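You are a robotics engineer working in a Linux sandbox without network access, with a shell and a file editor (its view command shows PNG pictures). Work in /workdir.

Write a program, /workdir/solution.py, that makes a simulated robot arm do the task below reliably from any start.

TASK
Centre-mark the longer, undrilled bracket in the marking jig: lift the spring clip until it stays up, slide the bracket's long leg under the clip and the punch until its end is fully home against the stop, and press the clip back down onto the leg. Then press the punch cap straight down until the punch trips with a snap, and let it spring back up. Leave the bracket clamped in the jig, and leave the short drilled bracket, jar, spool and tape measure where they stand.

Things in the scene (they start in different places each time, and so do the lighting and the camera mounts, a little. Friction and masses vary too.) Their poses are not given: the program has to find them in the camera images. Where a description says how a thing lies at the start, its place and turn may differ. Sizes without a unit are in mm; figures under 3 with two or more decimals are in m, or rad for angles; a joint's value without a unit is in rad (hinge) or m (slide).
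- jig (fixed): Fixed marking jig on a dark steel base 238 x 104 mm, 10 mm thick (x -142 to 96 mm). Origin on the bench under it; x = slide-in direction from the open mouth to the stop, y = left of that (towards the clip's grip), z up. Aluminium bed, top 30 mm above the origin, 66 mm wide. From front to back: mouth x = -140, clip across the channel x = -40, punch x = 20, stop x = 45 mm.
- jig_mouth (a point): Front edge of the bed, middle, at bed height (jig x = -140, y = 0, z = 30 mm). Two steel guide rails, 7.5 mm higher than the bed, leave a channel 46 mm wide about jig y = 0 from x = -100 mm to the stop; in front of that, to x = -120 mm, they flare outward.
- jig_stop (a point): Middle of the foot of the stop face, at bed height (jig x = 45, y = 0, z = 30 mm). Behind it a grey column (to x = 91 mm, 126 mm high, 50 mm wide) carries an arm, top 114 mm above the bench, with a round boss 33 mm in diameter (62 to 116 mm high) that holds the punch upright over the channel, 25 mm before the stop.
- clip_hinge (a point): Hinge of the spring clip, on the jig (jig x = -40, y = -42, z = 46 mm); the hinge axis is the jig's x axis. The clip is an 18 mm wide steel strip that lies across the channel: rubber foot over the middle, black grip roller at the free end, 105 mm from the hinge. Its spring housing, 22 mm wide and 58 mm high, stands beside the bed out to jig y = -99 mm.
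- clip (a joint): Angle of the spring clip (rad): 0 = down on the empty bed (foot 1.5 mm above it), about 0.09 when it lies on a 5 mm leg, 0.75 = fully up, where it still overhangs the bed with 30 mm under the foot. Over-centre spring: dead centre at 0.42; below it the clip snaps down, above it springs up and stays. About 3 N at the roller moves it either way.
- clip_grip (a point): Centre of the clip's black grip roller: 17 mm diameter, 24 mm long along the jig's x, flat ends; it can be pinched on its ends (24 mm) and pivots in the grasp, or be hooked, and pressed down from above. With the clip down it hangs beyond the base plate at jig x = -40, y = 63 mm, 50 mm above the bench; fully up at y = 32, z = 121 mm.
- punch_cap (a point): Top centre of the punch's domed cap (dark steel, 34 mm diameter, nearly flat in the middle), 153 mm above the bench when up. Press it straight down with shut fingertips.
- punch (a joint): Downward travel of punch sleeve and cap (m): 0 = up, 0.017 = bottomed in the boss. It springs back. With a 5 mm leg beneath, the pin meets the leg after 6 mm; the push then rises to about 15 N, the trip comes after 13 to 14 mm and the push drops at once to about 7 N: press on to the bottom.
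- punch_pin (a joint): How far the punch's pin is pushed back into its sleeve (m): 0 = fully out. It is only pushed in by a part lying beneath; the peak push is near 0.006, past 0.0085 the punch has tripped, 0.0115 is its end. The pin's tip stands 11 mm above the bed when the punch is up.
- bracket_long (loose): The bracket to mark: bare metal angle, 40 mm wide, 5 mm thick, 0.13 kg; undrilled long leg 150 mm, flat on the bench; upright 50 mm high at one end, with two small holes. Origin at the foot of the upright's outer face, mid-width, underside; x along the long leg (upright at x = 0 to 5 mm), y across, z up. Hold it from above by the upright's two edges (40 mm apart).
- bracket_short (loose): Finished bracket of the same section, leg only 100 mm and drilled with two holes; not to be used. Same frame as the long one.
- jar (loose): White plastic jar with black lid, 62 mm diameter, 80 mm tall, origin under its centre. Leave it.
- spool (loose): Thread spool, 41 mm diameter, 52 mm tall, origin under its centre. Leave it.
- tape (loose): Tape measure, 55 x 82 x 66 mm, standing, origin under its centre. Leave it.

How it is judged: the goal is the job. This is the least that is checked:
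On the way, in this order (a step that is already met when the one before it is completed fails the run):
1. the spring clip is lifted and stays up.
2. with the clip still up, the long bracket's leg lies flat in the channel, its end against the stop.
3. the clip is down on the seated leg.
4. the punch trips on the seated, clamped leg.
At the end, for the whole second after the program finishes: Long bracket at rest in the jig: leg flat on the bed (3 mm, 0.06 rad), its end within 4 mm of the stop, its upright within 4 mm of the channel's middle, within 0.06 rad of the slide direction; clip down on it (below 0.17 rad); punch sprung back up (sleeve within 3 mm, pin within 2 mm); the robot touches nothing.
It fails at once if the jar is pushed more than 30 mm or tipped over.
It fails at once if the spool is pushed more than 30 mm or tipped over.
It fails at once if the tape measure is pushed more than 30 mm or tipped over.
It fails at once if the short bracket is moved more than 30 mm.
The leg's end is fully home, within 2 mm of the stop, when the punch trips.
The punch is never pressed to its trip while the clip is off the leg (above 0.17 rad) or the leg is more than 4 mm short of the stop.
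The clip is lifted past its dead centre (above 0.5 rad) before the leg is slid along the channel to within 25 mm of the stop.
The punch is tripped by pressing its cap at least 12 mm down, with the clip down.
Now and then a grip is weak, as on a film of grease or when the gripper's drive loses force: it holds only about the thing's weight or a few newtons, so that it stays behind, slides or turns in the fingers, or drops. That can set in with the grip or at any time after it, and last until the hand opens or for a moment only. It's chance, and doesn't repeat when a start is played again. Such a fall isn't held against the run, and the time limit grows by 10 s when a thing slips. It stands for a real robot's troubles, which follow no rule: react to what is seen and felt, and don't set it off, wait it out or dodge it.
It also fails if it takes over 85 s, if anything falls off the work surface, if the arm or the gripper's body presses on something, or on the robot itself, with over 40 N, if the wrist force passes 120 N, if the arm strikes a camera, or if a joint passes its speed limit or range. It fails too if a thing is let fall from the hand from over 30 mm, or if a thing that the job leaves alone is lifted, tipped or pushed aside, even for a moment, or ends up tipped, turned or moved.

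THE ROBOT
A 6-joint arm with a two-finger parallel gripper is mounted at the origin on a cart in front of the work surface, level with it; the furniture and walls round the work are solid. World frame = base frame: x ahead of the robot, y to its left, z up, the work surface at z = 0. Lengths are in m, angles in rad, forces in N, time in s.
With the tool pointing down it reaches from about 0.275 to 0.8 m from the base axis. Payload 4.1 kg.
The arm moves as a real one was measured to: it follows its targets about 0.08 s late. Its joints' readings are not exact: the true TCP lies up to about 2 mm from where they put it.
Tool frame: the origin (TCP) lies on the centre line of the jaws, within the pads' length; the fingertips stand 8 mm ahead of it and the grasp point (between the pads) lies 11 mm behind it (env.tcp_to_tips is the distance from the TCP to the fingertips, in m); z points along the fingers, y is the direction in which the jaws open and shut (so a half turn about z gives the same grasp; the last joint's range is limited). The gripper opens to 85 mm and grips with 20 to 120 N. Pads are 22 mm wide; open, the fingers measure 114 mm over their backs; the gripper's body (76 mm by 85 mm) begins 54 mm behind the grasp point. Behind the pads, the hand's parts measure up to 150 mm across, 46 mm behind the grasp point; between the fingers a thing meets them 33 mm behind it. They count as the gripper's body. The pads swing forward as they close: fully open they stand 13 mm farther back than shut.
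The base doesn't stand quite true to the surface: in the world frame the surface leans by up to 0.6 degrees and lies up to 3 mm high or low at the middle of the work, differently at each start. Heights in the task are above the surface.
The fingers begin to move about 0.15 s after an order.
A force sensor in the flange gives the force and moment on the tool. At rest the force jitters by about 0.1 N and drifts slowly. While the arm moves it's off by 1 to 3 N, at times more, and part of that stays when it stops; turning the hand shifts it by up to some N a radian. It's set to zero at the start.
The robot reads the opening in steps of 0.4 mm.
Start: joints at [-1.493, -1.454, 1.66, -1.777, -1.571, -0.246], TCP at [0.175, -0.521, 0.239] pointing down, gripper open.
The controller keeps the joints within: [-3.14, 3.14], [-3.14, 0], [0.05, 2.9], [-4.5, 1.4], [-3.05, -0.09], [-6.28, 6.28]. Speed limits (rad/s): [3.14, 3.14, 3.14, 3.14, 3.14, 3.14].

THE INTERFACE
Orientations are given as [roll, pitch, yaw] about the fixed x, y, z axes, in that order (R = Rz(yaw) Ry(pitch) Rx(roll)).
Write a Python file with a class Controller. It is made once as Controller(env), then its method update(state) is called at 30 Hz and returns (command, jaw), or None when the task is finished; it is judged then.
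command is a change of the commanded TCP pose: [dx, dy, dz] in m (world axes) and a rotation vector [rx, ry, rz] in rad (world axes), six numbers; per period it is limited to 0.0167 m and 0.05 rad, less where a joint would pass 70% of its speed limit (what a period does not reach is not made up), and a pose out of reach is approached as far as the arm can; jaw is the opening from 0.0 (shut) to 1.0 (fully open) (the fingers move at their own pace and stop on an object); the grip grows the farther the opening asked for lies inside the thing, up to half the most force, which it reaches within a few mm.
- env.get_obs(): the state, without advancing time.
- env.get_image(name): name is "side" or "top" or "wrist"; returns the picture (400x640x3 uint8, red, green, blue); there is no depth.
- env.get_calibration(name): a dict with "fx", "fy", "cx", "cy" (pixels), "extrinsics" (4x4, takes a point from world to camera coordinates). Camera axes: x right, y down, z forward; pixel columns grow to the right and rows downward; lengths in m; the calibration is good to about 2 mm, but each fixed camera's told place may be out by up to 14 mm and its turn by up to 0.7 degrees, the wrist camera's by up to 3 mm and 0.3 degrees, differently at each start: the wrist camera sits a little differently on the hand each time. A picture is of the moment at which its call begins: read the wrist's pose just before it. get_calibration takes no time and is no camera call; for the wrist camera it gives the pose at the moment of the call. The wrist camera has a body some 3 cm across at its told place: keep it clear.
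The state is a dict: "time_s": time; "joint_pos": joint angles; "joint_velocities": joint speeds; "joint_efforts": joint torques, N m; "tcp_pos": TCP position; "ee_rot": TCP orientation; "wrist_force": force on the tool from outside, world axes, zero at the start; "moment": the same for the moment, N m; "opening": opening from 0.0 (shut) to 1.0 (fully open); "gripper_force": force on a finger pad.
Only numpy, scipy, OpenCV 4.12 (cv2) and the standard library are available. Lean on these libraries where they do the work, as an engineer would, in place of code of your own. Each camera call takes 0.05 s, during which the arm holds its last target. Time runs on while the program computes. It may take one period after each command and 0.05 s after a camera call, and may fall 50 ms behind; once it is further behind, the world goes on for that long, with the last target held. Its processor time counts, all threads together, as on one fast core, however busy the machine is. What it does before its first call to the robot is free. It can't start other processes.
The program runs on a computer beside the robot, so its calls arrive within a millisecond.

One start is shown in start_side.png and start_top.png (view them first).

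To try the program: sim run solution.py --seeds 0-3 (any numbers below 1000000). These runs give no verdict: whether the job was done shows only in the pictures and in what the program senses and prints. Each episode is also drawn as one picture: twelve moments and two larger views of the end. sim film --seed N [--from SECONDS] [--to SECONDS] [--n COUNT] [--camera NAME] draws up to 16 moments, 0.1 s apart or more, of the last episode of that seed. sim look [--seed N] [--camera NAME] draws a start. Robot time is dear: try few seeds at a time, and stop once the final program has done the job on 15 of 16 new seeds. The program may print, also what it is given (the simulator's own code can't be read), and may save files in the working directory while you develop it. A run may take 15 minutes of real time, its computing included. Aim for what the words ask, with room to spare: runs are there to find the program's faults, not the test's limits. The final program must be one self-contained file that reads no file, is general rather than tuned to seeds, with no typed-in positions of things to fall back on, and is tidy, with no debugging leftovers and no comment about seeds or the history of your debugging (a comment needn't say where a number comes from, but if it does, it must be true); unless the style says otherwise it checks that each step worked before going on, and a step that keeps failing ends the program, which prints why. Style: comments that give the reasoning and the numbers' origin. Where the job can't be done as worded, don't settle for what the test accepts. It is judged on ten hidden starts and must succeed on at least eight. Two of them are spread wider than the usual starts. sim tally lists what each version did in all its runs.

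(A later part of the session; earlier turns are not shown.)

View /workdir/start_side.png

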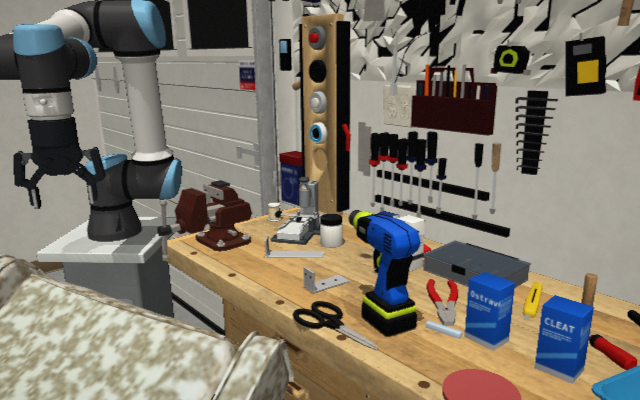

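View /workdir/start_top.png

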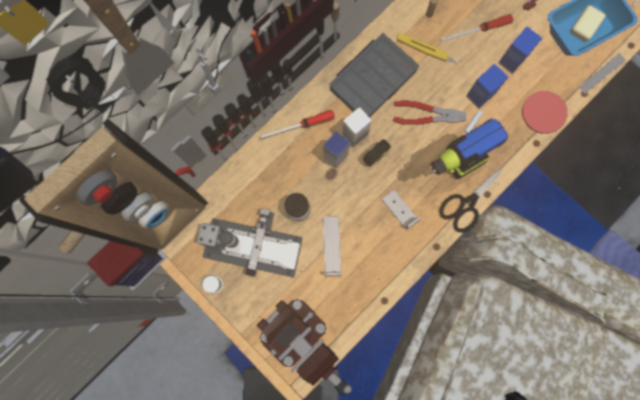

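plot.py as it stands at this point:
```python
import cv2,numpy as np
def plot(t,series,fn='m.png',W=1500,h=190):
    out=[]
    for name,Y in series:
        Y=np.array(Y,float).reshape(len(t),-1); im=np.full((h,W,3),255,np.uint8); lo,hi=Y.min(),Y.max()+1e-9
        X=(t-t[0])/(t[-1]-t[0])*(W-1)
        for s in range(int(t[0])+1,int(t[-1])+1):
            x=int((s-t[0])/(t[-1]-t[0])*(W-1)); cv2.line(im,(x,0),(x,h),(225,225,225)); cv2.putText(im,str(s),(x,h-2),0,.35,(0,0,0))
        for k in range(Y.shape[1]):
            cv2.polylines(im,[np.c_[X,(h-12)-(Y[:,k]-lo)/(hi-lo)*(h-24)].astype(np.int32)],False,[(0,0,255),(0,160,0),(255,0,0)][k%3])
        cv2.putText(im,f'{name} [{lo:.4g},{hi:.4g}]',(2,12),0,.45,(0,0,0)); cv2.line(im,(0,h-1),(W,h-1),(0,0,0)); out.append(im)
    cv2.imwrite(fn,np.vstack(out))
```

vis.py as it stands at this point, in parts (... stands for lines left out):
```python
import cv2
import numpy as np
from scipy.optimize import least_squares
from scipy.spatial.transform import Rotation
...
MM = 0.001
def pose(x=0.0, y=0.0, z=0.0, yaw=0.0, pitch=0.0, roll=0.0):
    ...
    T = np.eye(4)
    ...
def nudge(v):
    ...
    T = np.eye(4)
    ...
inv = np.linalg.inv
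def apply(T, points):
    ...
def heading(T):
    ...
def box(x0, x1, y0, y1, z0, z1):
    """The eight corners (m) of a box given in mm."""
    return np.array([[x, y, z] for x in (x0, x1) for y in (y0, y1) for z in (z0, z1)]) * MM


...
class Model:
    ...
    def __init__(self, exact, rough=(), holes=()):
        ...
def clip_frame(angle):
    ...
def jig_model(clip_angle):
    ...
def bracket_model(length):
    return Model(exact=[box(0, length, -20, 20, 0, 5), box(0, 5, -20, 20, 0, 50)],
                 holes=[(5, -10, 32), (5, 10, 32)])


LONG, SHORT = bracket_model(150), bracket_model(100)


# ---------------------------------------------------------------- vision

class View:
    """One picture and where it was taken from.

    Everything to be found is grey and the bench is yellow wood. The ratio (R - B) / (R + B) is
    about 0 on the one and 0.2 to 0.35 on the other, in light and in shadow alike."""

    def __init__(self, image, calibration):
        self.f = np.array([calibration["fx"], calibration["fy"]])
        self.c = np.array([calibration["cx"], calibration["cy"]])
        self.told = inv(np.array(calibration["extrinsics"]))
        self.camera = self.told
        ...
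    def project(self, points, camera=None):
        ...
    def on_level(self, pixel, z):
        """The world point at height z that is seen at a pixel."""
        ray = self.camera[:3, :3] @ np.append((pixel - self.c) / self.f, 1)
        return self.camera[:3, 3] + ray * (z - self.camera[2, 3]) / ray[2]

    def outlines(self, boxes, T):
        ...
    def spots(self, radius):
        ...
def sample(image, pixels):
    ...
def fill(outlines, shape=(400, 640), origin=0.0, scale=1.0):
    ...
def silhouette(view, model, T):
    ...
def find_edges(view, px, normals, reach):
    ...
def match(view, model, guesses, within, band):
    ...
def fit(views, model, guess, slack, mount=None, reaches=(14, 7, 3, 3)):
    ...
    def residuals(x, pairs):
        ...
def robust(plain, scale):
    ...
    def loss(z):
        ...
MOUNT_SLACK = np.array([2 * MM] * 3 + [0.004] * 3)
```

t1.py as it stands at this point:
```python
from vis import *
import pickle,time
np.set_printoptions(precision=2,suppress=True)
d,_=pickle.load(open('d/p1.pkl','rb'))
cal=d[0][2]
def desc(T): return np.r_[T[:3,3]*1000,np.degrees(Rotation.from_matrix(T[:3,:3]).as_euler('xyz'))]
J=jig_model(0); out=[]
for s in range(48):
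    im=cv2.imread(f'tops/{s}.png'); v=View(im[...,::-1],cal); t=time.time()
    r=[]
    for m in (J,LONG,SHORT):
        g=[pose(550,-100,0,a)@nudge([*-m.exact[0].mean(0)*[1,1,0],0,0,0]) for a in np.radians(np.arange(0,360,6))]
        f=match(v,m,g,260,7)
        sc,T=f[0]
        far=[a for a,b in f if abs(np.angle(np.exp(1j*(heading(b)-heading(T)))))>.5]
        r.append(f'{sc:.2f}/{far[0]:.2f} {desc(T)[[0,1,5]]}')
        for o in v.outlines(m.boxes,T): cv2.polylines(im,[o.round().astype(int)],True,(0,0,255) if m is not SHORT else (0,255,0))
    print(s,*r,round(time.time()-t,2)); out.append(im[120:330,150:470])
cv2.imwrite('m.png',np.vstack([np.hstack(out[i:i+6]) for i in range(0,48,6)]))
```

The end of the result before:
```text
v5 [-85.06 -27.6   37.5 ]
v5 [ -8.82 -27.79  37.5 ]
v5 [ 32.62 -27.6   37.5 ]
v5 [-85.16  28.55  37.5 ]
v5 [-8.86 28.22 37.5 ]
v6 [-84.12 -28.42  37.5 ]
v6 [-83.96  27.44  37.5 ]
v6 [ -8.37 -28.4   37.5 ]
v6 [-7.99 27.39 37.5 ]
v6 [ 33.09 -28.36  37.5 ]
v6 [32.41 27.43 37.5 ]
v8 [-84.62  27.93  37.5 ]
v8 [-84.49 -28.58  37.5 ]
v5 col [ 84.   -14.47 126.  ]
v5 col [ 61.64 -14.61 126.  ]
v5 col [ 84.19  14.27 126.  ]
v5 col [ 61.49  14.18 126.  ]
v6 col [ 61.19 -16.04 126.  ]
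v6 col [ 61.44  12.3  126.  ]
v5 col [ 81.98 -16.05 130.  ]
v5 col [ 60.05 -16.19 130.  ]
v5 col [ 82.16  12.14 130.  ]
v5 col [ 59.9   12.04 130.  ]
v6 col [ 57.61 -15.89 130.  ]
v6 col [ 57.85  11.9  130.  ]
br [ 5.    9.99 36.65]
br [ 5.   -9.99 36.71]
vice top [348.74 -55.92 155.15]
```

```bash
cd /workdir; cat >> t2.py <<'E'
print('-----')
obs=[]
def dots(q): return np.array([(x,s*q[3],q[4]) for x in q[:3] for s in(-1,1)]+[(68+a*q[5],s*q[6],q[7]) for a in(-1,1) for s in(-1,1)])*MM
q0=np.array([-84.5,-8.5,32.7,28,37.5,11,14,130])
px={5:{0:(894,337),2:(653,336),4:(523,335),1:(882,501),3:(654,500),8:(234,476),6:(333,476),9:(253,589),7:(347,589)},
    6:{0:(621,274),1:(801,275),2:(625,503),3:(793,504),4:(627,613),5:(789,613),6:(656,868),7:(762,868)}}
for k in px:
    for i,p in px[k].items(): obs.append((k,i,dot(V[k],np.array(p)/2.2-.3,2)))
for k,ids in ((4,(0,1,2,3)),(7,(0,1,2,3)),(8,(0,1))):
    for i in ids: obs.append((k,i,dot(V[k],V[k].project(apply(T,dots(q0)))[i])))
E=[]
for k in (4,5,6,7,8):
    P,px_,n=silhouette(V[k],J,T); o,ok=find_edges(V[k],px_,n,3); E.append((k,P[ok],(px_+o[:,None]*n)[ok],n[ok]))
def res(x):
    TT=T@nudge(x[:6]); r=[x[6:12]/MOUNT_SLACK]
    for k,i,p in obs: r.append(3*(V[k].project(apply(TT,dots(x[12:20]))[i],V[k].told@nudge(x[6:12]))-p))
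    for k,P,t,n in E:
        P=P.copy(); P[np.abs(P[:,2]-.01)<1e-6,2]-=x[20]*MM
        r.append(((V[k].project(apply(TT,P),V[k].told@nudge(x[6:12]))-t)*n).sum(1)+x[21])
    return np.concatenate(r)
r=least_squares(res,np.r_[np.zeros(12),q0,0,0],loss='soft_l1',x_scale='jac')
print(desc(T@nudge(r.x[:6])),r.x[6:12]*1000,r.x[12:]); print(r.fun[6:6+2*len(obs)]/3, r.fun[6+2*len(obs):].std())
E
python3 t2.py | sed -n '/-----/,$p'
```

```text
-----
[562.59  43.78   6.18   0.11  -0.4   67.63] [-1.2  -0.71 -0.23  3.84  2.06 -1.82] [-84.83  -9.91  30.92  27.46  38.56  11.12  13.82 129.69   2.62  -0.44]
[ 0.12 -0.36  0.26 -0.23  0.3  -0.56  0.28 -0.23  0.14 -0.03  0.6   0.21  1.76  0.56  0.44  0.35  1.    0.63 -0.09 -0.32 -0.04 -0.35 -0.08  0.05
 -0.02  0.08 -0.12 -0.05 -0.13  1.38 -0.56  0.05 -0.81  0.06  0.04  0.21 -0.09  0.32  0.02  0.23 -0.13  0.35 -0.13 -0.06 -0.08  0.19 -0.06 -0.02
  0.07 -0.11 -0.12 -0.95  0.29 -0.87] 0.5256569632322288
```

```bash
cd /workdir; cat > solution.py <<'E'
"""Centre-mark the long bracket in the marking jig.

1. The top camera finds jig and brackets roughly, and maps what else stands on the bench.
2. Two wrist pictures a quarter turn apart fix the jig, and the wrist camera's true mounting.
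3. The clip is pinched by its roller and swung up.
4. The bracket is gripped by its upright, carried low, slid in tip first and pushed home.
5. The clip is pressed down and the punch pressed through its trip.

Every step is checked by sight or by touch and tried again if it failed. Sizes of jig, brackets
and hand are those of the task's description unless a comment says otherwise. Poses are 4x4
matrices in metres; pose() and box() take millimetres, as the description does.
"""
import cv2
import numpy as np
from scipy.optimize import least_squares
from scipy.spatial.transform import Rotation

cv2.setNumThreads(1)        # processor time counts for all threads together
inv = np.linalg.inv

MM = 0.001
DEG = np.pi / 180
TICK = 1 / 30
STROKE = 85                 # full opening of the gripper, mm
TRIES = 4


class Failure(Exception):
    """A step did not work; the message says why."""


# ---------------------------------------------------------------- poses

def pose(x=0.0, y=0.0, z=0.0, yaw=0.0, pitch=0.0, roll=0.0):
    """Pose from a place in mm and angles in rad. Positive pitch dips the x axis."""
    T = np.eye(4)
    T[:3, :3] = Rotation.from_euler("xyz", [roll, pitch, yaw]).as_matrix()
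    T[:3, 3] = np.array([x, y, z]) * MM
    return T


def down(x, y, z, yaw=0.0, lean=0.0):
    """Tool pose pointing down, with the wrist camera on the side that `yaw` points to and the
    wrist leaning away from that side by `lean`."""
    return pose(x, y, z, yaw, -lean, np.pi)


def nudge(v):
    """Pose from a shift (m) and a rotation vector."""
    T = np.eye(4)
    T[:3, :3] = cv2.Rodrigues(np.asarray(v[3:6], float))[0]
    T[:3, 3] = v[:3]
    return T


def difference(A, B):
    """Shift and rotation vector, in world axes, that take pose A to pose B."""
    turn = Rotation.from_matrix(B[:3, :3] @ A[:3, :3].T).as_rotvec()
    return np.concatenate([B[:3, 3] - A[:3, 3], turn])


def displaced(T, v):
    """Pose T after a shift and a turn about its own origin, both in world axes."""
    out = nudge(v) @ T
    out[:3, 3] = T[:3, 3] + v[:3]
    return out


def apply(T, points):
    return points @ T[:3, :3].T + T[:3, 3]


def place(T):
    """Origin of a pose, in mm."""
    return T[:3, 3] / MM


def heading(T):
    return np.arctan2(T[1, 0], T[0, 0])


def wrap(angle):
    return (angle + np.pi) % (2 * np.pi) - np.pi


# ---------------------------------------------------------------- the things

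def box(x0, x1, y0, y1, z0, z1):
    """The eight corners (m) of a box given in mm."""
    return np.array([[x, y, z] for x in (x0, x1) for y in (y0, y1) for z in (z0, z1)]) * MM


class Model:
    """A thing as boxes: `exact` ones give edges to measure, `rough` ones only fill out the
    silhouette. `dots` (mm) are black spots on faces that look along the axis `facing`."""

    def __init__(self, exact, rough, dots, facing):
        self.exact, self.boxes, self.facing = exact, exact + rough, facing
        self.dots = np.array(dots, float) * MM


BED, STOP, LEG = 30, 45, 150            # mm: height of the bed, x of the stop, length of the leg
CLIP_UP, CLIP_ON_LEG = 0.75, 0.09       # rad
ROLLER_RADIUS = 8.5


def clip_frame(angle):
    """The clip in the jig's frame: origin at the hinge, y along the strip."""
    return pose(-40, -42, 46, roll=angle)


def roller(angle):
    """Centre of the clip's roller in the jig's frame, mm."""
    return place(clip_frame(angle) @ pose(0, 105, 4))


def jig_model(clip_angle):
    """The screws' places, the housing's foot and the height at which the base's rounded edge
    makes its outline were measured in wrist pictures."""
    clip = [box(-9, 9, 0, 98, -3, 5), box(-12, 12, 96.5, 113.5, -4.5, 12.5)]
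    screws = [(x, y, 38.5) for x in (-85, -10, 31) for y in (-27.5, 27.5)]
    screws += [(x, y, 130) for x in (57, 79) for y in (-14, 14)]
    return Model([box(-142, 96, -52, 52, 0, 8.5), box(-140, STOP, -33, 33, 10, BED)],
                 [box(45, 91, -25, 25, 10, 126), box(3, 45, -17, 17, 62, 153),
                  box(-120, 45, -33, 33, 30, 37.5), box(-53, -24, -99, -33, 0, 10),
                  box(-51, -29, -102, -33, 10, 58)]
                 + [apply(clip_frame(clip_angle), b) for b in clip], screws, facing=2)


def bracket_model(length):
    """The places of the upright's two holes were measured in wrist pictures."""
    return Model([box(0, length, -20, 20, 0, 5), box(0, 5, -20, 20, 0, 50)], [],
                 [(5, -10, 36.5), (5, 10, 36.5)], facing=0)


def finger_boxes(gap):
    """Boxes, in the tool's frame, that enclose both fingers at an opening of `gap` mm."""
    half = gap / 2
    return [b for s in (-1, 1) for b in (box(-13, 13, s * half, s * (half + 14), -35, 9),
                                         box(-20, 20, s * (half - 8), s * 75, -65, -25))]


JIG_SHUT, JIG_OPEN = jig_model(0.0), jig_model(CLIP_UP)
LONG, SHORT = bracket_model(LEG), bracket_model(100)

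# The bracket is held with the camera over its leg and the wrist leaning back. That brings the
# camera from 82 mm ahead of the upright to 33 mm, away from whatever stands beyond the leg, and
# lets it see most of the leg. The fingertips stay about 13 mm above the leg's underside, clear
# of the 7.5 mm rails, and the pads cover some 30 mm of the upright's edges.
LEAN = 20 * DEG
GRIP = down(6, 0, 22, lean=LEAN)        # the tool in the bracket's frame
PAD_HEIGHT = 33                         # mm: middle of the pads above the leg's underside


def in_channel(tip_x, tip_height, pitch=0.0, side=0.0):
    """The long bracket in the jig's frame, by the place of its tip over the bed (mm)."""
    return pose(tip_x, side, BED + tip_height, pitch=pitch) @ pose(-LEG)


# ---------------------------------------------------------------- vision

SIZE = np.array([640, 400])
MOUNT_SLACK = np.array([2 * MM] * 3 + [0.2 * DEG] * 3)      # 2/3 of the stated worst errors


def slack(shift, height, tilt, turn):
    """Standard deviations for fit(), from mm and degrees."""
    return np.array([shift * MM, shift * MM, height * MM, tilt * DEG, tilt * DEG, turn * DEG])


class View:
    """One picture and where it was taken from.

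    All that has to be found is grey, and the bench is yellow wood. The ratio (R - B) / (R + B)
    is about 0 on the one and 0.2 to 0.35 on the other, in light and in shadow alike; `wood` is
    that ratio scaled to run from 0 (grey) to 1."""

    def __init__(self, image, calibration):
        self.f = np.array([calibration["fx"], calibration["fy"]])
        self.c = np.array([calibration["cx"], calibration["cy"]])
        self.told = inv(np.array(calibration["extrinsics"]))
        self.camera = self.told.copy()
        self.hidden = []                # outlines (px) within which nothing can be measured
        self.red, self.light, blue = cv2.split(
            cv2.GaussianBlur(image.astype(np.float32), (0, 0), 0.8))
        self.yellow = self.red - blue
        ratio = self.yellow / (self.red + blue + 10)
        few = ratio[::4, ::4]
        few = few[(few > 0.15) & (few < 0.45)]
        level = float(np.median(few)) if few.size > 200 else 0.27
        self.wood = np.clip((ratio / level - 0.2) / 0.5, 0, 1)

    def project(self, points, camera=None):
        camera = self.camera if camera is None else camera
        p = (points - camera[:3, 3]) @ camera[:3, :3]
        return p[..., :2] / np.maximum(p[..., 2:], 0.01) * self.f + self.c

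    def on_level(self, pixel, z):
        """The world point at height z that is seen at a pixel."""
        ray = self.camera[:3, :3] @ np.append((pixel - self.c) / self.f, 1)
        return self.camera[:3, 3] + ray * (z - self.camera[2, 3]) / ray[2]

    def outlines(self, boxes, T):
        return [cv2.convexHull(self.project(apply(T, b)).astype(np.float32))[:, 0] for b in boxes]

    def read(self, image, T, points):
        """Values of one of this view's images at points given in mm in the frame T."""
        return sample(image, self.project(apply(T, np.asarray(points, float) * MM)))


def sample(image, pixels):
    p = pixels.astype(np.float32).reshape(len(pixels), -1, 2)
    return cv2.remap(image, p, None, cv2.INTER_LINEAR,
                     borderMode=cv2.BORDER_REPLICATE).reshape(pixels.shape[:-1])


def fill(outlines, size=SIZE, origin=0.0, scale=1.0):
    mask = np.zeros(size[::-1], np.uint8)
    for o in outlines:
        cv2.fillConvexPoly(mask, np.round((o - origin) * scale * 16).astype(np.int32), 1, shift=4)
    return mask


def disc(diameter):
    return cv2.getStructuringElement(cv2.MORPH_ELLIPSE, (diameter, diameter))


def turned(model, T, angles):
    """Pose T turned by each angle (degrees) about the middle of the model's footprint."""
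    x = model.exact[0][:, 0].mean() / MM
    return [T @ pose(x, yaw=a * DEG) @ pose(-x) for a in angles]


def match(view, model, guesses, within, band):
    """Slide the silhouette of each guessed pose over the picture by up to `within` px, at half
    resolution. Return (score, pose) for each guess's best place, best first. The score is 1
    where the silhouette is all grey and a band round it, `band` px wide, is all wood."""
    pad = 160
    wood = np.where(fill(view.hidden), np.float32(0.5), view.wood)
    wood = cv2.resize(wood, None, fx=0.5, fy=0.5, interpolation=cv2.INTER_AREA)
    wood = cv2.copyMakeBorder(wood, pad, pad, pad, pad, cv2.BORDER_CONSTANT, value=0.5)
    found = []
    for T in guesses:
        outlines = view.outlines(model.boxes, T)
        corners = np.vstack(outlines)
        low = np.clip((corners.min(axis=0) - band) // 2, -pad, SIZE // 2).astype(int)
        high = np.clip((corners.max(axis=0) + band) // 2 + 1, 1, SIZE // 2 + pad).astype(int)
        inside = fill(outlines, high - low, 2 * low + 0.5, 0.5)
        ring = cv2.dilate(inside, disc(band)) - inside
        kernel = (ring / max(ring.sum(), 1) - inside / max(inside.sum(), 1)).astype(np.float32)
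        start, end = np.maximum(low + pad - within // 2, 0), high + pad + within // 2
        score = cv2.matchTemplate(wood[start[1]:end[1], start[0]:end[0]], kernel, cv2.TM_CCORR)
        _, best, _, at = cv2.minMaxLoc(score)
        middle = apply(T, model.exact[0].mean(axis=0))
        pixel = view.project(middle) + 2 * (at + start - pad - low)
        moved = T.copy()
        moved[:3, 3] += view.on_level(pixel, middle[2]) - middle
        found.append((best, moved))
    return sorted(found, key=lambda f: -f[0])


def measure_edges(view, model, T, reach):
    """Every 4 px along the model's visible silhouette, look up to `reach` px for a step from
    grey to wood. Return the model points that found one, the steps' pixels, the outward
    normals, and the number of points tried."""
    points, normals = [np.zeros((1, 3))], [np.zeros((1, 2))]    # covered, so dropped below
    for corners in model.exact:
        px = view.project(apply(T, corners))
        hull = cv2.convexHull(px.astype(np.float32), returnPoints=False)[:, 0]
        for a, b in zip(hull, np.roll(hull, -1)):
            d = px[b] - px[a]
            length = np.hypot(*d)
            if length > 10:
                t = np.linspace(4 / length, 1 - 4 / length, min(int(length / 4), 150))[:, None]
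                points.append(corners[a] + t * (corners[b] - corners[a]))
                normals.append(np.tile([d[1] / length, -d[0] / length], (len(t), 1)))
    points, normals = np.vstack(points), np.vstack(normals)
    px = view.project(apply(T, points))
    covered = fill(view.outlines(model.boxes, T) + view.hidden)
    seen = np.all((px > 4) & (px < SIZE - 5), axis=1)
    for out in (2.5, 5):
        seen &= sample(covered, px + out * normals) == 0

    s = np.arange(-reach - 3, reach + 3.1, 0.5)
    line = px[:, None] + normals[:, None] * s[:, None]
    wood, yellow = sample(view.wood, line), sample(view.yellow, line)
    s = s[6:-6]
    is_step = (wood[:, 12:] > 0.7) & (wood[:, :-12] < 0.3)      # 3 px out, 3 px in
    nearest = s[np.argmin(np.where(is_step, np.abs(s), np.inf), axis=1), None]
    # Blur pulls a step of the ratio towards its darker side. R - B mixes linearly and isn't
    # pulled, so its slope gives the exact place.
    slope = np.maximum(yellow[:, 7:-5] - yellow[:, 5:-7], 0)
    weight = (slope * is_step * (np.abs(s - nearest) < 6)) ** 3
    total = weight.sum(axis=1)
    ok = seen & (total > 0)
    offset = weight[ok] @ s / total[ok]
    return points[ok], px[ok] + offset[:, None] * normals[ok], normals[ok], seen.sum()


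DOT_WEIGHT = 4          # a dot counts like this many edge points, in each direction


def measure_dots(view, model, T, reach):
    """Like measure_edges(), for the model's black dots: each gives a row per picture axis."""
    rows, tried = [], 0
    eye = apply(inv(T), view.camera[:3, 3])
    for dot in model.dots:
        u, v = np.round(view.project(apply(T, dot))).astype(int)
        edge_on = (eye - dot)[model.facing] < 0.3 * np.linalg.norm(eye - dot)
        if edge_on or min(u, v, SIZE[0] - u, SIZE[1] - v) < reach + 8:
            continue
        tried += 2 * DOT_WEIGHT
        near = view.light[v - reach:v + reach + 1, u - reach:u + reach + 1]
        u, v = np.add(cv2.minMaxLoc(cv2.blur(near, (3, 3)))[2], (u - reach, v - reach))
        patch = view.light[v - 6:v + 7, u - 6:u + 7]
        dark, around = patch.min(), np.median(patch)
        if dark < 0.7 * around:
            m = cv2.moments(np.maximum(0.5 * (dark + around) - patch, 0))
            centre = (u - 6 + m["m10"] / m["m00"], v - 6 + m["m01"] / m["m00"])
            rows += [(*dot, *centre, *axis) for axis in np.eye(2)] * DOT_WEIGHT
    rows = np.array(rows).reshape(-1, 7)
    return rows[:, :3], rows[:, 3:5], rows[:, 5:], tried


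def cauchy(priors, scale):
    """Cauchy loss for scipy that leaves the first `priors` residuals quadratic."""
    def loss(z):
        u = 1 + z / scale ** 2
        rho = np.array([scale ** 2 * np.log(u), 1 / u, np.zeros_like(z)])
        rho[0, :priors], rho[1, :priors] = z[:priors], 1
        return rho
    return loss


def fit(views, model, guess, spread, reaches=(14, 7, 3, 3), mount=False):
    """Fit a model's silhouette and dots to pictures, searching `reaches` px in turn.

    `spread` is the standard deviation of the guess (see slack()). With `mount`, one correction
    to the camera's told pose is fitted as well, and left in the views. Return the pose and the
    share of the expected features that lie within 1.5 px of it."""
    spread = np.concatenate([spread, MOUNT_SLACK]) if mount else spread
    x = np.zeros(len(spread))

    def residuals(x, measured):
        T = guess @ nudge(x)
        r = [2 * x / spread]    # doubled because neighbouring edge points aren't independent
        for view, (points, pixels, normals, _) in measured:
            camera = view.told @ nudge(x[6:]) if mount else view.camera
            r.append(np.sum((view.project(apply(T, points), camera) - pixels) * normals, axis=1))
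        return np.concatenate(r)

    for reach in reaches:
        kinds = (measure_edges, measure_dots) if reach <= 7 else (measure_edges,)
        measured = [(v, kind(v, model, guess @ nudge(x), reach)) for v in views for kind in kinds]
        x = least_squares(residuals, x, args=(measured,), loss=cauchy(len(x), reach / 4),
                          x_scale=spread, max_nfev=6).x
        for view in views if mount else ():
            view.camera = view.told @ nudge(x[6:])
    agreeing = np.sum(np.abs(residuals(x, measured)[len(x):]) < 1.5)
    return guess @ nudge(x), agreeing / max(sum(m[3] for _, m in measured), 4 * DOT_WEIGHT)


def wood_on_leg(view, bracket):
    """Share of wood seen just inside the edges of where the long leg is believed to be."""
    points = [(x, y, 5) for x in range(25, 106, 5) for y in (-18.3, 18.3)]
    return np.mean(view.read(view.wood, bracket, points) > 0.6)


def roller_is_at(view, jig, angle, other):
    """Is the black roller seen at the clip angle `angle`, rather than at `other`?"""
    patch = np.array([(x, y, 0) for x in (-7, 0, 7) for y in (-3, 0, 3)])
    here, there = (np.median(view.read(view.light, jig, roller(a) + patch)) for a in (angle, other))
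    return here < 0.65 * there


def find_in_channel(view, jig):
    """The bracket lying flat on the bed, in the jig's frame, or None. Grey on grey it has no
    silhouette, so it is found by the two holes of its upright."""
    heel = np.array([(x, y, BED) for x in range(-200, -98) for y in range(-4, 5)])
    row = np.array([(5, y, 36.5) for y in (-10, 10, -16, 0, 16)])   # the holes, then beside them
    light = view.read(view.light, jig, heel[:, None] + row) + 3
    darkness = light[:, :2].max(axis=1) / light[:, 2:].min(axis=1)
    if darkness.min() > 0.7:
        return None
    guess = jig @ pose(*heel[darkness.argmin()])
    return inv(jig) @ fit([view], LONG, guess, slack(3, 0.2, 0.1, 0.5), reaches=(3, 3))[0]


# ---------------------------------------------------------------- what stands in the way

class Bench:
    """Maps, made from the top picture, of the distance to things that a carried bracket must
    not hit, and had better not be over if it slips."""

    CELL = 4                                    # mm
    CORNER = np.array([100, -800])              # mm; from here the maps cover the arm's reach
    CELLS = (220, 400)
    # Bracket and fingers seen from above, as discs along the leg: x and radius, mm.
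    DISCS = np.array([(0, 42), (35, 26), (60, 26), (85, 26), (110, 26), (132, 27)])

    def __init__(self, top, jig, long, short):
        def around(model, T):
            return cv2.dilate(fill(top.outlines(model.boxes, T)), disc(7)) > 0

        # Whatever isn't wood, or is dark red like the vice. Opening drops flat, thin tools.
        things = (top.wood < 0.6) | (top.light < 0.66 * top.red)
        things &= ~around(LONG, long) & ~around(JIG_SHUT, jig)
        things = cv2.morphologyEx(things.astype(np.uint8), cv2.MORPH_OPEN, disc(7))
        # Patches smaller than 1500 px (about 100 cm2) are things that may be as tall as the
        # jar; larger ones are floor, walls and furniture, and the way never leads there.
        others = things if short is None else things & ~around(SHORT, short)
        _, labels, stats, _ = cv2.connectedComponentsWithStats(others)
        tall = others & (stats[labels, cv2.CC_STAT_AREA] < 1500)

        cells = np.moveaxis(np.indices(self.CELLS), 0, -1) * self.CELL + self.CORNER
        cells = np.dstack([cells, np.full(self.CELLS, 30)])     # half way up a typical thing
        x, y, _ = np.moveaxis(apply(inv(jig), cells * MM) / MM, -1, 0)
        base = (np.abs(x + 23) < 119) & (np.abs(y) < 52)
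        works = (np.abs(x - 21) < 75) & (np.abs(y + 15) < 87)   # clip, punch and column
        things, tall = (top.read(m, np.eye(4), cells) > 0 for m in (things, tall))
        self.any, self.tall, self.works = (
            cv2.distanceTransform(np.uint8(~m), cv2.DIST_L2, 3) * self.CELL
            for m in (things | base | works, tall, works))

    def clearance(self, distance, spots):
        """Gap (mm) between a map's things and the bracket at `spots` (..., [x, y, yaw])."""
        along = np.stack([np.cos(spots[..., 2:]), np.sin(spots[..., 2:])], axis=-1)
        centres = spots[..., None, :2] + self.DISCS[:, :1] * along
        i = np.clip(np.round((centres - self.CORNER) / self.CELL).astype(int), 0,
                    np.subtract(self.CELLS, 1))
        return np.min(distance[i[..., 0], i[..., 1]] - self.DISCS[:, 1], axis=-1)

    def cost(self, ways):
        """Length of each way (ways, steps, [x, y, yaw]), counted many times where it is close
        to things or over them."""
        steps = np.linalg.norm(np.diff(ways, axis=1) * [1, 1, 80], axis=2)
        price = 1.0
        for distance, margin, factor in ((self.any, 15, 4), (self.tall, 25, 10), (self.works, 5, 200)):
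            price = price + factor * np.clip(1 - self.clearance(distance, ways) / margin, 0, 2)
        return np.sum(steps * price[:, 1:], axis=1)

    def route(self, start, goal):
        """Cheapest quadratic Bezier way between two spots: a function of 0..1, and the height
        (mm) to carry at: 10 over the short bracket's 50, or 14 over the jar's 80 if need be."""
        def curve(via, f):
            return (1 - f) ** 2 * start + 2 * f * (1 - f) * via + f ** 2 * goal

        offsets = range(-160, 161, 40)
        vias = (start + goal) / 2 + np.array([(x, y, turn * (goal[2] - start[2])) for x in offsets
                                              for y in offsets for turn in (-0.5, 0, 0.5)])
        ways = curve(vias[:, None], np.linspace(0, 1, 25)[:, None])
        best = np.argmin(self.cost(ways))
        height = 60 if self.clearance(self.tall, ways[best]).min() > 8 else 94
        return (lambda f: curve(vias[best], f)), height

    def free_spot(self, start, back):
        """The spot most cheaply reached from `start` where the bracket can be laid down,
        `back` mm behind where it is carried to."""
        offsets = range(-160, 161, 10)
        ends = start + np.array([(x, y, 0) for x in offsets for y in offsets])
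        spots = ends - back * np.array([np.cos(start[2]), np.sin(start[2]), 0])
        gap = np.minimum(self.clearance(self.any, ends), self.clearance(self.any, spots))
        ways = start + (ends - start)[:, None] * np.linspace(0, 1, 10)[:, None]
        return spots[np.argmin(self.cost(ways) + 100 * np.maximum(8 - gap, 0))]


# ---------------------------------------------------------------- moving and feeling

class Arm:
    """Motions as generators that yield once per control period, having set `target` and `gap`."""

    def __init__(self, env):
        self.env = env
        self.state = env.get_obs()
        self.target = self.sent = self.tool()
        self.gap = STROKE
        self.mount = np.eye(4)          # correction to the wrist camera's told pose
        self.zero = self.wrench()

    def command(self):
        change, self.sent = difference(self.sent, self.target), self.target
        return change, self.gap / STROKE

    def tool(self):
        roll, pitch, yaw = self.state["ee_rot"]
        return pose(*np.asarray(self.state["tcp_pos"]) / MM, yaw, pitch, roll)

    def opening(self):
        return self.state["opening"] * STROKE

    def wrench(self):
        return np.concatenate([self.state["wrist_force"], self.state["moment"]])

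    def felt(self):
        return self.wrench() - self.zero

    def wait(self, seconds):
        for _ in range(round(seconds / TICK)):
            yield

    def settle(self):
        """Wait for the arm to catch up. If it rests elsewhere, commands were cut short by its
        limits, and the record of what was sent is set right."""
        for _ in range(15):
            yield
            error = np.abs(difference(self.tool(), self.target))
            if error[:3].max() < 0.2 * MM and error[3:].max() < 0.001:
                return
        if error[:3].max() > 4 * MM or error[3:].max() > 0.02:
            self.target = self.sent = self.tool()

    def tare(self):
        """The sensor's zero wanders by several N as the hand moves, so take it anew at rest."""
        yield from self.settle()
        readings = []
        for _ in range(4):
            yield
            readings.append(self.wrench())
        self.zero = np.mean(readings, axis=0)

    def grip(self, gap):
        """Move the fingers (0.15 s delay, about 150 mm/s) and wait until they are there."""
        self.gap = gap
        yield from self.wait(0.3 + abs(self.opening() - gap) / 140)

    def follow(self, path, seconds, stop=None, limit=30):
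        """Follow path(0..1) with a smooth start and end. Return True as soon as stop() says so.
        A change of force by `limit` N (turning the hand alone makes up to 12) is a collision."""
        before = self.wrench()[:3]
        steps = int(seconds / TICK) + 1
        for k in range(1, steps + 1):
            self.target = path(0.5 - 0.5 * np.cos(np.pi * k / steps))
            yield
            if np.linalg.norm(self.wrench()[:3] - before) > limit:
                self.target = self.tool()
                raise Failure("the hand ran into something")
            if stop and stop():
                return True
        return False

    def move(self, goal, speed=0.25, stop=None, limit=30):
        """Go straight to a pose. The peak speeds are 1.57 times the mean, so 0.25 m/s and
        0.85 rad/s stay within the 0.5 m/s and 1.5 rad/s that a command may ask for."""
        start = self.target
        change = difference(start, goal)
        length, turn = np.linalg.norm(change[:3]), np.linalg.norm(change[3:])
        seconds = max(length / speed, turn / 0.85, 2.2 * np.sqrt(length), 0.2)  # at most 1 m/s2
        return (yield from self.follow(lambda f: displaced(start, f * change), seconds, stop, limit))

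    def rise(self, z):
        """Go straight up to a height (mm), if lower."""
        if place(self.target)[2] < z:
            yield from self.move(pose(z=z - place(self.target)[2]) @ self.target)

    def probe(self, direction, distance, speed, touched):
        """Creep up to `distance` mm at `speed` mm/s until touched(felt wrench) holds twice in a
        row. Return the tool's pose at the first of the two, or None."""
        start, first = self.target, None
        steps = int(distance / speed / TICK) + 1
        for k in range(1, steps + 5):       # four more periods for the arm to catch up
            if first is None:
                self.target = pose(*direction * distance * min(k / steps, 1)) @ start
            yield
            if not touched(self.felt()):
                first = None
            elif first is None:
                first = self.tool()
            else:
                self.target = self.tool()
                return first
        return None

    def picture(self):
        calibration = self.env.get_calibration("wrist")
        self.state = self.env.get_obs()
        view = View(self.env.get_image("wrist"), calibration)
        view.camera = view.told @ self.mount
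        view.hidden = view.outlines(finger_boxes(self.opening()), self.tool())
        return view

    def look_from(self, goal):
        yield from self.move(goal)
        yield from self.settle()
        return self.picture()


# ---------------------------------------------------------------- the job

class Controller:
    def __init__(self, env):
        self.env = env
        self.arm = Arm(env)
        self.jig = None                 # pose of the jig
        self.bracket = None             # last known pose of the long bracket
        self.in_hand = inv(GRIP)        # the bracket in the tool's frame, while it is held
        self.bench = None
        self.steps = self.job()

    def update(self, state):
        self.arm.state = state
        try:
            next(self.steps)
        except StopIteration:
            return None
        except Failure as failure:
            print(f"Giving up: {failure}.")
            return None
        return self.arm.command()

    def job(self):
        yield from self.survey()
        yield from self.attempt(self.lift_clip)
        yield from self.attempt(self.load_bracket)
        yield from self.attempt(self.lower_clip)
        yield from self.attempt(self.punch, tries=1)    # a second stroke would mark it twice
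        yield from self.inspect()
        print("Done: the bracket is marked and left clamped in the jig.")

    def attempt(self, step, tries=TRIES):
        """Run a step until it works. After a failure the hand lets go and backs off upward."""
        for _ in range(tries):
            try:
                return (yield from step())
            except Failure as failure:
                print(f"{self.arm.state['time_s']:.1f} s, {step.__name__}: {failure}.")
                yield from self.let_go()
                yield from self.arm.rise(170)
        raise Failure(f"{step.__name__} failed {tries} time(s)")

    def let_go(self):
        """Open by 16 mm about whatever is between the fingers."""
        if 10 < self.arm.gap < self.arm.opening() + 2 < 50:
            yield from self.arm.grip(self.arm.opening() + 16)

    # ------------------------------------------------------------ finding things

    def survey(self):
        arm = self.arm
        top = View(self.env.get_image("top"), self.env.get_calibration("top"))
        rough_jig, long, short = self.search_bench(top)

        # The top camera may be 30 mm out. A wrist picture with the camera over the mouth comes
        # first, then one with the hand a quarter turn on: the camera's mounting error turns with
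        # the hand and the jig doesn't, which tells the two apart. At 200 mm the fingers are
        # well above the punch (153).
        first = yield from arm.look_from(rough_jig @ down(-45, 0, 200, 180 * DEG))
        jig = match(first, JIG_SHUT, turned(JIG_SHUT, rough_jig, (-4, 0, 4)), 80, 11)[0][1]
        jig, _ = fit([first], JIG_SHUT, jig, slack(20, 3, 0.5, 5))
        second = yield from arm.look_from(jig @ down(-40, 0, 200, -90 * DEG))
        self.jig, agreement = fit([first, second], JIG_SHUT, jig, slack(5, 5, 0.5, 2), mount=True)
        if agreement < 0.6:
            raise Failure("the wrist camera doesn't see the jig where the top camera did")
        arm.mount = inv(second.told) @ second.camera

        # The jig, now known well, shows how far out the top camera is.
        bias = pose(*(place(self.jig) - place(rough_jig)))
        top.camera = bias @ top.camera
        self.bracket = bias @ long
        self.bench = Bench(top, self.jig, self.bracket, None if short is None else bias @ short)

    @staticmethod
    def search_bench(top):
        """Rough poses of jig, long and short bracket (None if not seen), at any turn and
        anywhere within reach in front of the robot."""
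        angles = np.linspace(-80, 80, 17) * DEG
        reach = 0.9 * np.column_stack([np.cos(angles), np.sin(angles), 0 * angles])
        top.wood[fill([top.project(reach)]) == 0] = 0.5
        poses = []
        for model in (JIG_SHUT, LONG, SHORT):
            guesses = turned(model, pose(*top.on_level(top.c, 0) / MM), range(0, 360, 6))
            score, T = match(top, model, guesses, SIZE[0], 7)[0]
            # The right thing scores 0.7 to 0.9 in this blurred picture.
            poses.append(fit([top], model, T, slack(10, 0.1, 0.1, 5), reaches=(8, 8))[0]
                         if score > 0.55 else None)
            top.hidden += top.outlines(model.boxes, T)
        if poses[0] is None or poses[1] is None:
            raise Failure("the top camera doesn't show both the jig and the long bracket")
        return poses

    def on_bench(self, spot, height=0.0):
        """Level pose `height` mm over the bench, whose plane is the jig's, at [x, y, yaw]."""
        x, y, _ = apply(inv(self.jig), np.array([spot[0], spot[1], 0]) * MM) / MM
        return self.jig @ pose(x, y, height, spot[2] - heading(self.jig))

    def spot_of(self, T):
        """[x, y, yaw] of a pose, the yaw within a half turn of the jig's."""
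        return np.array([*place(T)[:2], heading(self.jig) + wrap(heading(T) - heading(self.jig))])

    def tip(self, bracket):
        """Middle of the lower edge of the leg's end, in the jig's frame, mm."""
        return place(inv(self.jig) @ bracket @ pose(LEG))

    def is_in_jig(self, bracket):
        """Is the leg so far in that it is under the clip and can't be lifted out?"""
        x, y, z = self.tip(bracket)
        return x > -56 and abs(y) < 12 and BED - 8 < z < BED + 25

    def look_at_bracket(self, goal):
        self.arm.gap = STROKE
        view = yield from self.arm.look_from(goal)
        view.hidden += view.outlines(JIG_OPEN.boxes, self.jig)
        return view

    def look_in_channel(self):
        """The bracket's pose if it lies flat on the bed, else None. The camera looks back at
        the upright from over the leg."""
        x = place(inv(self.jig) @ self.bracket)[0]
        view = yield from self.arm.look_from(self.jig @ down(x - 10, 0, 115))
        found = find_in_channel(view, self.jig)
        return None if found is None else self.jig @ found

    def locate_bracket(self):
        """Measure the long bracket's pose with the wrist camera, starting from the last known."""
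        if self.is_in_jig(self.bracket):
            found = yield from self.look_in_channel()
            if found is not None:
                self.bracket = found
                return
        flat = self.on_bench(self.spot_of(self.bracket))
        view = yield from self.look_at_bracket(flat @ down(35, 0, 170, lean=LEAN))
        # Which end is the upright is hard to tell from the top camera, so both are tried.
        guesses = turned(LONG, flat, [a + b for a in (-8, 0, 8) for b in (0, 180)])
        fits = [fit([view], LONG, T, slack(15, 1, 0.4, 8)) for _, T in match(view, LONG, guesses, 80, 11)[:3]]
        best, agreement = max(fits, key=lambda f: f[1])
        if agreement < 0.8:
            best = yield from self.locate_fallen(view, flat)
        self.bracket = best

    def locate_fallen(self, view, flat):
        """After a fall the bracket may lie at any turn, or lean on something at either end. A
        second picture from the side gives the depth that is needed then."""
        side = yield from self.look_at_bracket(flat @ down(35, 70, 190, -30 * DEG, LEAN))
        rests = [pose(), pose(pitch=-12 * DEG), pose(pitch=-25 * DEG), pose(z=15, pitch=-20 * DEG),
                 pose(z=BED), pose(z=40, pitch=15 * DEG), pose(z=55, pitch=10 * DEG)]
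        fits = []
        for rest in rests:
            angles = range(0, 360, 8) if rest is rests[0] else range(-32, 33, 8)
            guesses = [T @ rest for T in turned(LONG, flat, angles)]
            for _, T in match(view, LONG, guesses, 160, 11)[:2]:
                T, agreement = fit([view, side], LONG, T, slack(15, 15, 10, 8), (20, 14, 7, 3, 3))
                fits.append((T, agreement - wood_on_leg(view, T) - wood_on_leg(side, T)))
        best, agreement = max(fits, key=lambda f: f[1])
        if agreement < 0.6 or best[2, 2] < np.cos(45 * DEG):
            raise Failure("the long bracket is not seen lying on its leg")
        return best

    # ------------------------------------------------------------ the clip

    def over_roller(self, angle, height, yaw):
        return self.jig @ down(*(roller(angle) + [0, 0, height]), yaw)

    def lift_clip(self):
        """Pinch the roller by its ends, 6 mm behind the TCP, and swing it along its arc."""
        arm, yaw = self.arm, -90 * DEG      # jaws along the hinge, camera over the bed
        arm.gap = 44
        yield from arm.move(self.over_roller(0, 100, yaw))
        yield from arm.move(self.over_roller(0, -6, yaw), speed=0.12)
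        yield from arm.grip(21)             # only 3 mm inside: the roller must turn in the pads
        if not 21.5 < arm.opening() < 27:
            raise Failure("the roller is not between the fingers")
        # Far past the dead centre (0.42) but short of the end stop; the spring does the rest.
        yield from arm.follow(lambda f: self.over_roller(f * 0.70, -6, yaw), 1.4, limit=45)
        yield from arm.grip(40)
        yield from arm.rise(170)
        view = yield from arm.look_from(self.jig @ down(-70, 40, 185, yaw))
        if not roller_is_at(view, self.jig, CLIP_UP, 0):
            raise Failure("the clip did not stay up")

    def lower_clip(self):
        """Push the roller down its arc with shut fingertips. Past the dead centre it snaps on
        ahead; the fingers follow and press on it, which also tells how high it lies."""
        arm, yaw = self.arm, 90 * DEG       # camera on the robot's side, away from the wall
        on_top = ROLLER_RADIUS + self.env.tcp_to_tips / MM
        arm.gap = 0
        yield from arm.move(self.jig @ down(-90, 20, 165, 25 * DEG))
        yield from arm.move(self.over_roller(CLIP_UP, on_top + 20, yaw))
        yield from arm.move(self.over_roller(CLIP_UP, on_top + 3, yaw))
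        yield from arm.follow(
            lambda f: self.over_roller(CLIP_UP + f * (CLIP_ON_LEG + 0.04 - CLIP_UP), on_top + 3, yaw), 1.6)
        yield from arm.tare()
        touch = yield from arm.probe(-self.jig[:3, 2], 13, 10, lambda w: w[2] > 3)
        yield from arm.rise(185)
        # 5 mm at the roller is 0.05 rad: that tells a leg under the foot from an empty bed.
        if touch is None or abs(place(touch)[2] - place(self.over_roller(CLIP_ON_LEG, on_top, yaw))[2]) > 5:
            raise Failure("the roller was not felt at the height it has when the clip is on the leg")

    # ------------------------------------------------------------ the bracket

    def load_bracket(self):
        yield from self.locate_bracket()
        yield from self.grasp()
        if not self.is_in_jig(self.bracket):
            try:
                yield from self.carry()
                yield from self.enter_channel()
            except Failure:
                yield from self.lay_down()
                raise
        pushed_home = yield from self.slide_home()
        yield from self.arm.grip(56)
        yield from self.arm.rise(115)
        found = yield from self.look_in_channel()
        if found is None:
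            raise Failure("the bracket is not seen lying on the bed")
        self.bracket = found
        x, y, _ = place(inv(self.jig) @ found)
        if not pushed_home or abs(x + LEG - STOP) > 2 or abs(y) > 3.5:
            raise Failure(f"the bracket is not firmly home ({STOP - LEG - x:.1f} mm short)")

    def grasp(self):
        arm = self.arm
        arm.gap = 56                        # 8 mm to spare on each side, little room taken
        yield from arm.move(pose(z=55) @ self.bracket @ GRIP)
        yield from arm.move(self.bracket @ GRIP, speed=0.1, limit=15)
        yield from arm.grip(30)             # 10 mm inside gives the full 60 N
        self.in_hand = inv(GRIP)
        if not self.holding():
            raise Failure("the upright is not between the fingers")

    def holding(self):
        return 37 < self.arm.opening() < 44

    def held(self):
        """Where the bracket is, if it sits in the hand as last measured."""
        return self.arm.tool() @ self.in_hand

    def tool_for(self, bracket):
        return bracket @ inv(self.in_hand)

    def measure_grip(self):
        """Measure how the bracket sits in the hand; return the picture."""
        yield from self.arm.settle()
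        view = self.arm.picture()
        fingers = view.hidden
        view.hidden = fingers + view.outlines(JIG_OPEN.boxes, self.jig)
        seen, agreement = fit([view], LONG, self.held(), slack(2, 2, 1.5, 1.5), reaches=(7, 3, 3))
        if not self.holding() or wood_on_leg(view, seen) > 0.1:
            raise Failure("the bracket slipped in the fingers")
        if agreement > 0.4:                 # less when other grey things lie beneath it
            self.in_hand = inv(self.arm.tool()) @ seen
        view.hidden = fingers + view.outlines(LONG.boxes, seen)
        return view

    def carry_along(self, path, seconds):
        """Move the bracket along path(0..1), with a look every fifth period. If it turns or
        slides in the fingers the leg recedes, and wood shows where its edges were."""
        periods = iter(range(1, 10 ** 6))

        def slipped():
            if not self.holding():
                return True
            return next(periods) % 5 == 0 and wood_on_leg(self.arm.picture(), self.held()) > 0.2

        if (yield from self.arm.follow(lambda f: self.tool_for(path(f)), seconds, slipped)):
            raise Failure("the bracket slipped in the fingers")

    def carry(self):
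        """Lift the bracket and bring it, level, in line with the channel, its tip over the bed
        short of the clip. It goes no higher than it must, so that a fall does little."""
        yield from self.measure_grip()
        start = self.arm.target @ self.in_hand
        spot = self.spot_of(start)
        way, height = self.bench.route(spot, self.spot_of(self.jig @ in_channel(ENTRY_X - 6, 0)))
        lift = difference(start, self.on_bench(spot, height))
        yield from self.carry_along(lambda f: displaced(start, f * lift), 0.4 + height / 150)
        before = self.in_hand
        yield from self.measure_grip()
        if np.linalg.norm(difference(before, self.in_hand)[3:]) > 4 * DEG:
            raise Failure("the bracket turned in the fingers")
        yield from self.arm.move(self.tool_for(self.on_bench(spot, height)))
        travel = np.abs(np.diff([way(f) for f in np.linspace(0, 1, 21)], axis=0)) * 20
        seconds = max(np.hypot(*travel[:, :2].T).max() / 220, travel[:, 2].max() / 0.85, 0.8)
        yield from self.carry_along(lambda f: self.on_bench(way(f), height), seconds)

    def enter_channel(self):
        """Dip the tip between the rails and find the bed by touch."""
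        arm = self.arm
        # Bracket and mouth in one picture: the errors of arm and camera then cancel.
        view = yield from self.measure_grip()
        jig, agreement = fit([view], JIG_OPEN, self.jig, slack(2, 0.1, 0.02, 0.05), reaches=(7, 3))
        if agreement > 0.5:
            self.jig = jig
        for side in (0, 2.5, -2.5):
            start = arm.target @ self.in_hand
            dip = difference(start, self.jig @ in_channel(ENTRY_X, 13, SLANT, side))
            yield from self.carry_along(lambda f: displaced(start, f * dip), 0.8)
            yield from arm.tare()
            # 1.5 N on the tip is lost in the force's noise, but its 0.2 N m of moment isn't.
            touch = yield from arm.probe(-self.jig[:3, 2], 17, 14,
                                         lambda w: -w[3:] @ self.jig[:3, 1] > 0.2)
            if not self.holding():
                raise Failure("the bracket slipped from the fingers")
            height = 0 if touch is None else self.tip(touch @ self.in_hand)[2] - BED
            if height < 4:                  # else it stands on a rail, 7.5 mm up
                self.jig = self.jig @ pose(0, side, 0)
                return
        raise Failure("the leg's end doesn't go down between the rails")

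    def slide_home(self):
        """Slide the leg in to the stop and lay it on the bed. Return whether the stop was felt."""
        arm = self.arm
        ahead, up = self.jig[:3, 0], self.jig[:3, 2]
        try:
            start = arm.target @ self.in_hand
            x = self.tip(start)[0]
            waypoints = [(x, SLANT, 0.3), (LEVEL_X, SLANT, 1.2)] if x < LEVEL_X - 10 else []
            waypoints += [(max(x, LEVEL_X), 0, 0.9), (max(x, STOP - 6), 0, 0.6)]
            for x, pitch, seconds in waypoints:
                start = arm.target @ self.in_hand
                step = difference(start, self.jig @ in_channel(x, 1.5, pitch))
                yield from self.carry_along(lambda f: displaced(start, f * step), seconds)
            yield from arm.tare()
            touch = yield from arm.probe(ahead, 10, 7, lambda w: -w[:3] @ ahead > 6)
            yield from arm.probe(-up, 4, 7, lambda w: w[:3] @ up > 4)
            return touch is not None
        finally:
            self.bracket = self.held()

    def lay_down(self):
        """After a slip, lay the bracket on a free part of the bench to grip it anew."""
        arm = self.arm
        yield from arm.settle()
        self.bracket = self.held()
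        if not self.holding():
            return
        # A weak grip lets the leg swing down until its tip stands on the bench. So that the
        # tip needn't slide, the hand comes down on an arc about it.
        def span(height):
            return np.sqrt(LEG ** 2 - (height + PAD_HEIGHT) ** 2)

        height = min(place(inv(self.jig) @ self.bracket)[2], 100)
        spot = self.bench.free_spot(self.spot_of(self.bracket), span(0) - span(height))
        flat = self.on_bench(spot)

        def arc(f):
            z = height * (1 - f)
            return self.tool_for(flat @ pose(span(0) - span(z), 0, z))

        yield from arm.move(arc(0), speed=0.1)
        yield from arm.tare()
        yield from arm.follow(arc, 0.5 + height / 60, lambda: arm.felt()[2] > 20, limit=45)
        self.bracket = flat

    # ------------------------------------------------------------ the punch

    def punch(self):
        arm, yaw = self.arm, 90 * DEG
        up = self.jig[:3, 2]
        on_cap = 153 + self.env.tcp_to_tips / MM
        yield from arm.move(self.jig @ down(20, 0, on_cap + 22, yaw))
        yield from arm.move(self.jig @ down(20, 0, on_cap + 5, yaw))
        yield from arm.tare()
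        cap = yield from arm.probe(-up, 13, 10, lambda w: w[2] > 2)
        if cap is None:
            raise Failure("the cap was not felt")
        peak = 0.0

        def tripped(w):
            """The push climbs to about 15 N and falls at once to about 7."""
            nonlocal peak
            peak = max(peak, w[2])
            return peak > 10 and w[2] < peak - 4

        snap = yield from arm.probe(-up, 16, 10, tripped)
        if snap is None:
            raise Failure("the punch did not snap")
        yield from arm.probe(-up, 6, 5, lambda w: w[2] > 14)        # on to the bottom
        yield from arm.move(pose(*up * 4) @ cap, speed=0.04, limit=60)
        yield from arm.tare()
        again = yield from arm.probe(-up, 7, 10, lambda w: w[2] > 2)
        yield from arm.rise(190)
        if again is None or place(cap)[2] - place(again)[2] > 2:
            raise Failure("the punch did not spring back up")

    def inspect(self):
        """Leave the hand clear of everything and take a last look at the clip."""
        self.arm.gap = STROKE
        view = yield from self.arm.look_from(self.jig @ down(-60, 30, 200, 90 * DEG))
        if not roller_is_at(view, self.jig, CLIP_ON_LEG, CLIP_UP):
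            raise Failure("the clip is not seen lying on the leg")


SLANT, ENTRY_X, LEVEL_X = 14 * DEG, -64, 10
E
cat > dbg.py <<'E'


import pickle, os, time as _t
np.set_printoptions(precision=2,suppress=True,linewidth=170)
def desc(T): return np.r_[T[:3,3]*1000,np.degrees(Rotation.from_matrix(T[:3,:3]).as_euler('xyz'))]
_V=View.__init__; PICS=[]; LOG=[]; NOW=[0]; CT=[None]
def _vi(s,im,c):
    _V(s,im,c); s.image=im; s.cal=c; s.t=NOW[0]; s.draw=[]; PICS.append(s)
View.__init__=_vi
_fit=fit
def fit(views,model,guess,*a,**k):
    T,ag=_fit(views,model,guess,*a,**k)
    nm={id(LONG):'long',id(SHORT):'short'}.get(id(model),'jig')
    if VERB: print(f'  {NOW[0]:.1f} fit {nm} {len(views)}v ag={ag:.2f}',desc(T),'d',desc(inv(guess)@T))
    for v in views: v.draw.append((v.outlines(model.boxes,T),v.project(apply(T,model.dots)),ag))
    return T,ag
VERB=True
_probe=Arm.probe
def probe(s,d,*a):
    r=yield from _probe(s,d,*a); c=CT[0]
    print(f'  {NOW[0]:.1f} probe',None if r is None else place(inv(c.jig)@r),'tip',None if r is None else c.tip(r@c.in_hand),s.felt()); return r
Arm.probe=probe
_ria=roller_is_at
def roller_is_at(view,jig,angle,other):
    patch = np.array([(x, y, 0) for x in (-7, 0, 7) for y in (-3, 0, 3)])
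    print('  roller',[round(float(np.median(view.read(view.light, jig, roller(a) + patch)))) for a in (angle, other)])
    view.draw.append(([],view.project(apply(jig,np.array([roller(angle),roller(other)])*MM)),1))
    return _ria(view,jig,angle,other)
_fic=find_in_channel
def find_in_channel(v,j):
    r=_fic(v,j); print('  channel',None if r is None else desc(r)); return r
_route=Bench.route
def route(s,a,b):
    w,h=_route(s,a,b); W=np.array([w(f) for f in np.linspace(0,1,12)]); print('  route h',h,'clear tall',s.clearance(s.tall,W).min().round(),'any',s.clearance(s.any,W).round()); return w,h
Bench.route=route
_C=Controller
class Controller(_C):
    def __init__(s,env):
        super().__init__(env); CT[0]=s; s.key='%08.3f'%(env.get_calibration('top')['fx']); s.sab=None
    def update(s,st):
        NOW[0]=st['time_s']
        try: r=super().update(st)
        except Exception:
            s.dump(); raise
        LOG.append((st,s.arm.target.copy(),s.arm.gap))
        if r is None or NOW[0]>84 and not hasattr(s,'dd'): s.dd=1; s.dump()
        return s.sabotage(r) if r is not None else r
    def sabotage(s,r): return r
    def dump(s):
        print('  key',s.key,'mount',desc(s.arm.mount))
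        pickle.dump(dict(log=LOG,jig=s.jig,mount=s.arm.mount,pics=[dict(im=v.image,cal=v.cal,t=v.t,draw=v.draw,hidden=v.hidden) for v in PICS]),open(f'd/r_{s.key}.pkl','wb'))
E
cat > show.py <<'E'
import sys,pickle,cv2,numpy as np,glob
from plot import plot
r=pickle.load(open(glob.glob(f'd/r_{sys.argv[1]}*.pkl')[0],'rb'))
t0,t1=(float(sys.argv[2]),float(sys.argv[3])) if len(sys.argv)>3 else (0,999)
L=[l for l in r['log'] if t0<=l[0]['time_s']<=t1]; t=np.array([l[0]['time_s'] for l in L]); Ji=np.linalg.inv(r['jig'])
plot(t,[('tcp jig',[(Ji@np.r_[l[0]['tcp_pos'],1])[:3] for l in L]),('F jig',[Ji[:3,:3]@l[0]['wrist_force'] for l in L]),('M jig',[Ji[:3,:3]@l[0]['moment'] for l in L]),('open',[(l[0]['opening']*85,l[2]) for l in L]),('gf',[l[0]['gripper_force'] for l in L])],'m2.png',W=1800)
P=[p for p in r['pics'] if t0<=p['t']<=t1 and (p['draw'] or len(sys.argv)>4)]; out=[]
for p in P[:15]:
    im=p['im'][...,::-1].copy()
    for o in p['hidden'][:4]: cv2.polylines(im,[o.round().astype(np.int32)],True,(255,0,0))
    D=p['draw'] if len(p['draw'])<=3 else sorted(p['draw'],key=lambda d:-d[2])[:1]
    for ol,dots,ag in D:
        for o in ol: cv2.polylines(im,[(o*16).round().astype(np.int32)],True,(0,0,255),1,cv2.LINE_AA,4)
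        for d in dots: cv2.circle(im,d.round().astype(int),1,(0,255,0))
    cv2.putText(im,'%.1f'%p['t'],(3,15),0,.6,(0,255,255)); out.append(im)
while len(out)%3 or not out: out.append(np.zeros((400,640,3),np.uint8))
cv2.imwrite('m.png',np.vstack([np.hstack(out[i:i+3]) for i in range(0,len(out),3)]))
E
cat > t3.py <<'E'
from solution import *
import pickle,time
d,_=pickle.load(open('d/p1.pkl','rb')); cal=d[0][2]; out=[]
for s in range(48):
    im=cv2.imread(f'tops/{s}.png'); v=View(im[...,::-1],cal); t=time.time()
    J,L,S=Controller.search_bench(v); t1=time.time(); b=Bench(v,J,L,S)
    c=Controller.__new__(Controller); c.jig=J
    w,h=b.route(c.spot_of(L),c.spot_of(J@in_channel(ENTRY_X-6,0)))
    print(s,h,round(t1-t,2),round(time.time()-t1,2),place(L).round(),round(heading(L)/DEG),None if S is None else place(inv(J)@S).round())
    for f in np.linspace(0,1,7):
        for o in v.outlines(LONG.boxes[:1],c.on_bench(w(f))): cv2.polylines(im,[o.round().astype(int)],True,(0,0,255) if h>60 else (0,160,0))
    ij=np.argwhere(b.tall==0)*4+b.CORNER
    for p in v.project(np.c_[ij,np.full(len(ij),30)]*MM)[::3].round().astype(int): cv2.circle(im,p,0,(255,255,0))
    out.append(im[120:330,150:470])
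cv2.imwrite('m.png',np.vstack([np.hstack(out[i:i+6]) for i in range(0,48,6)]))
E
python3 t3.py
```

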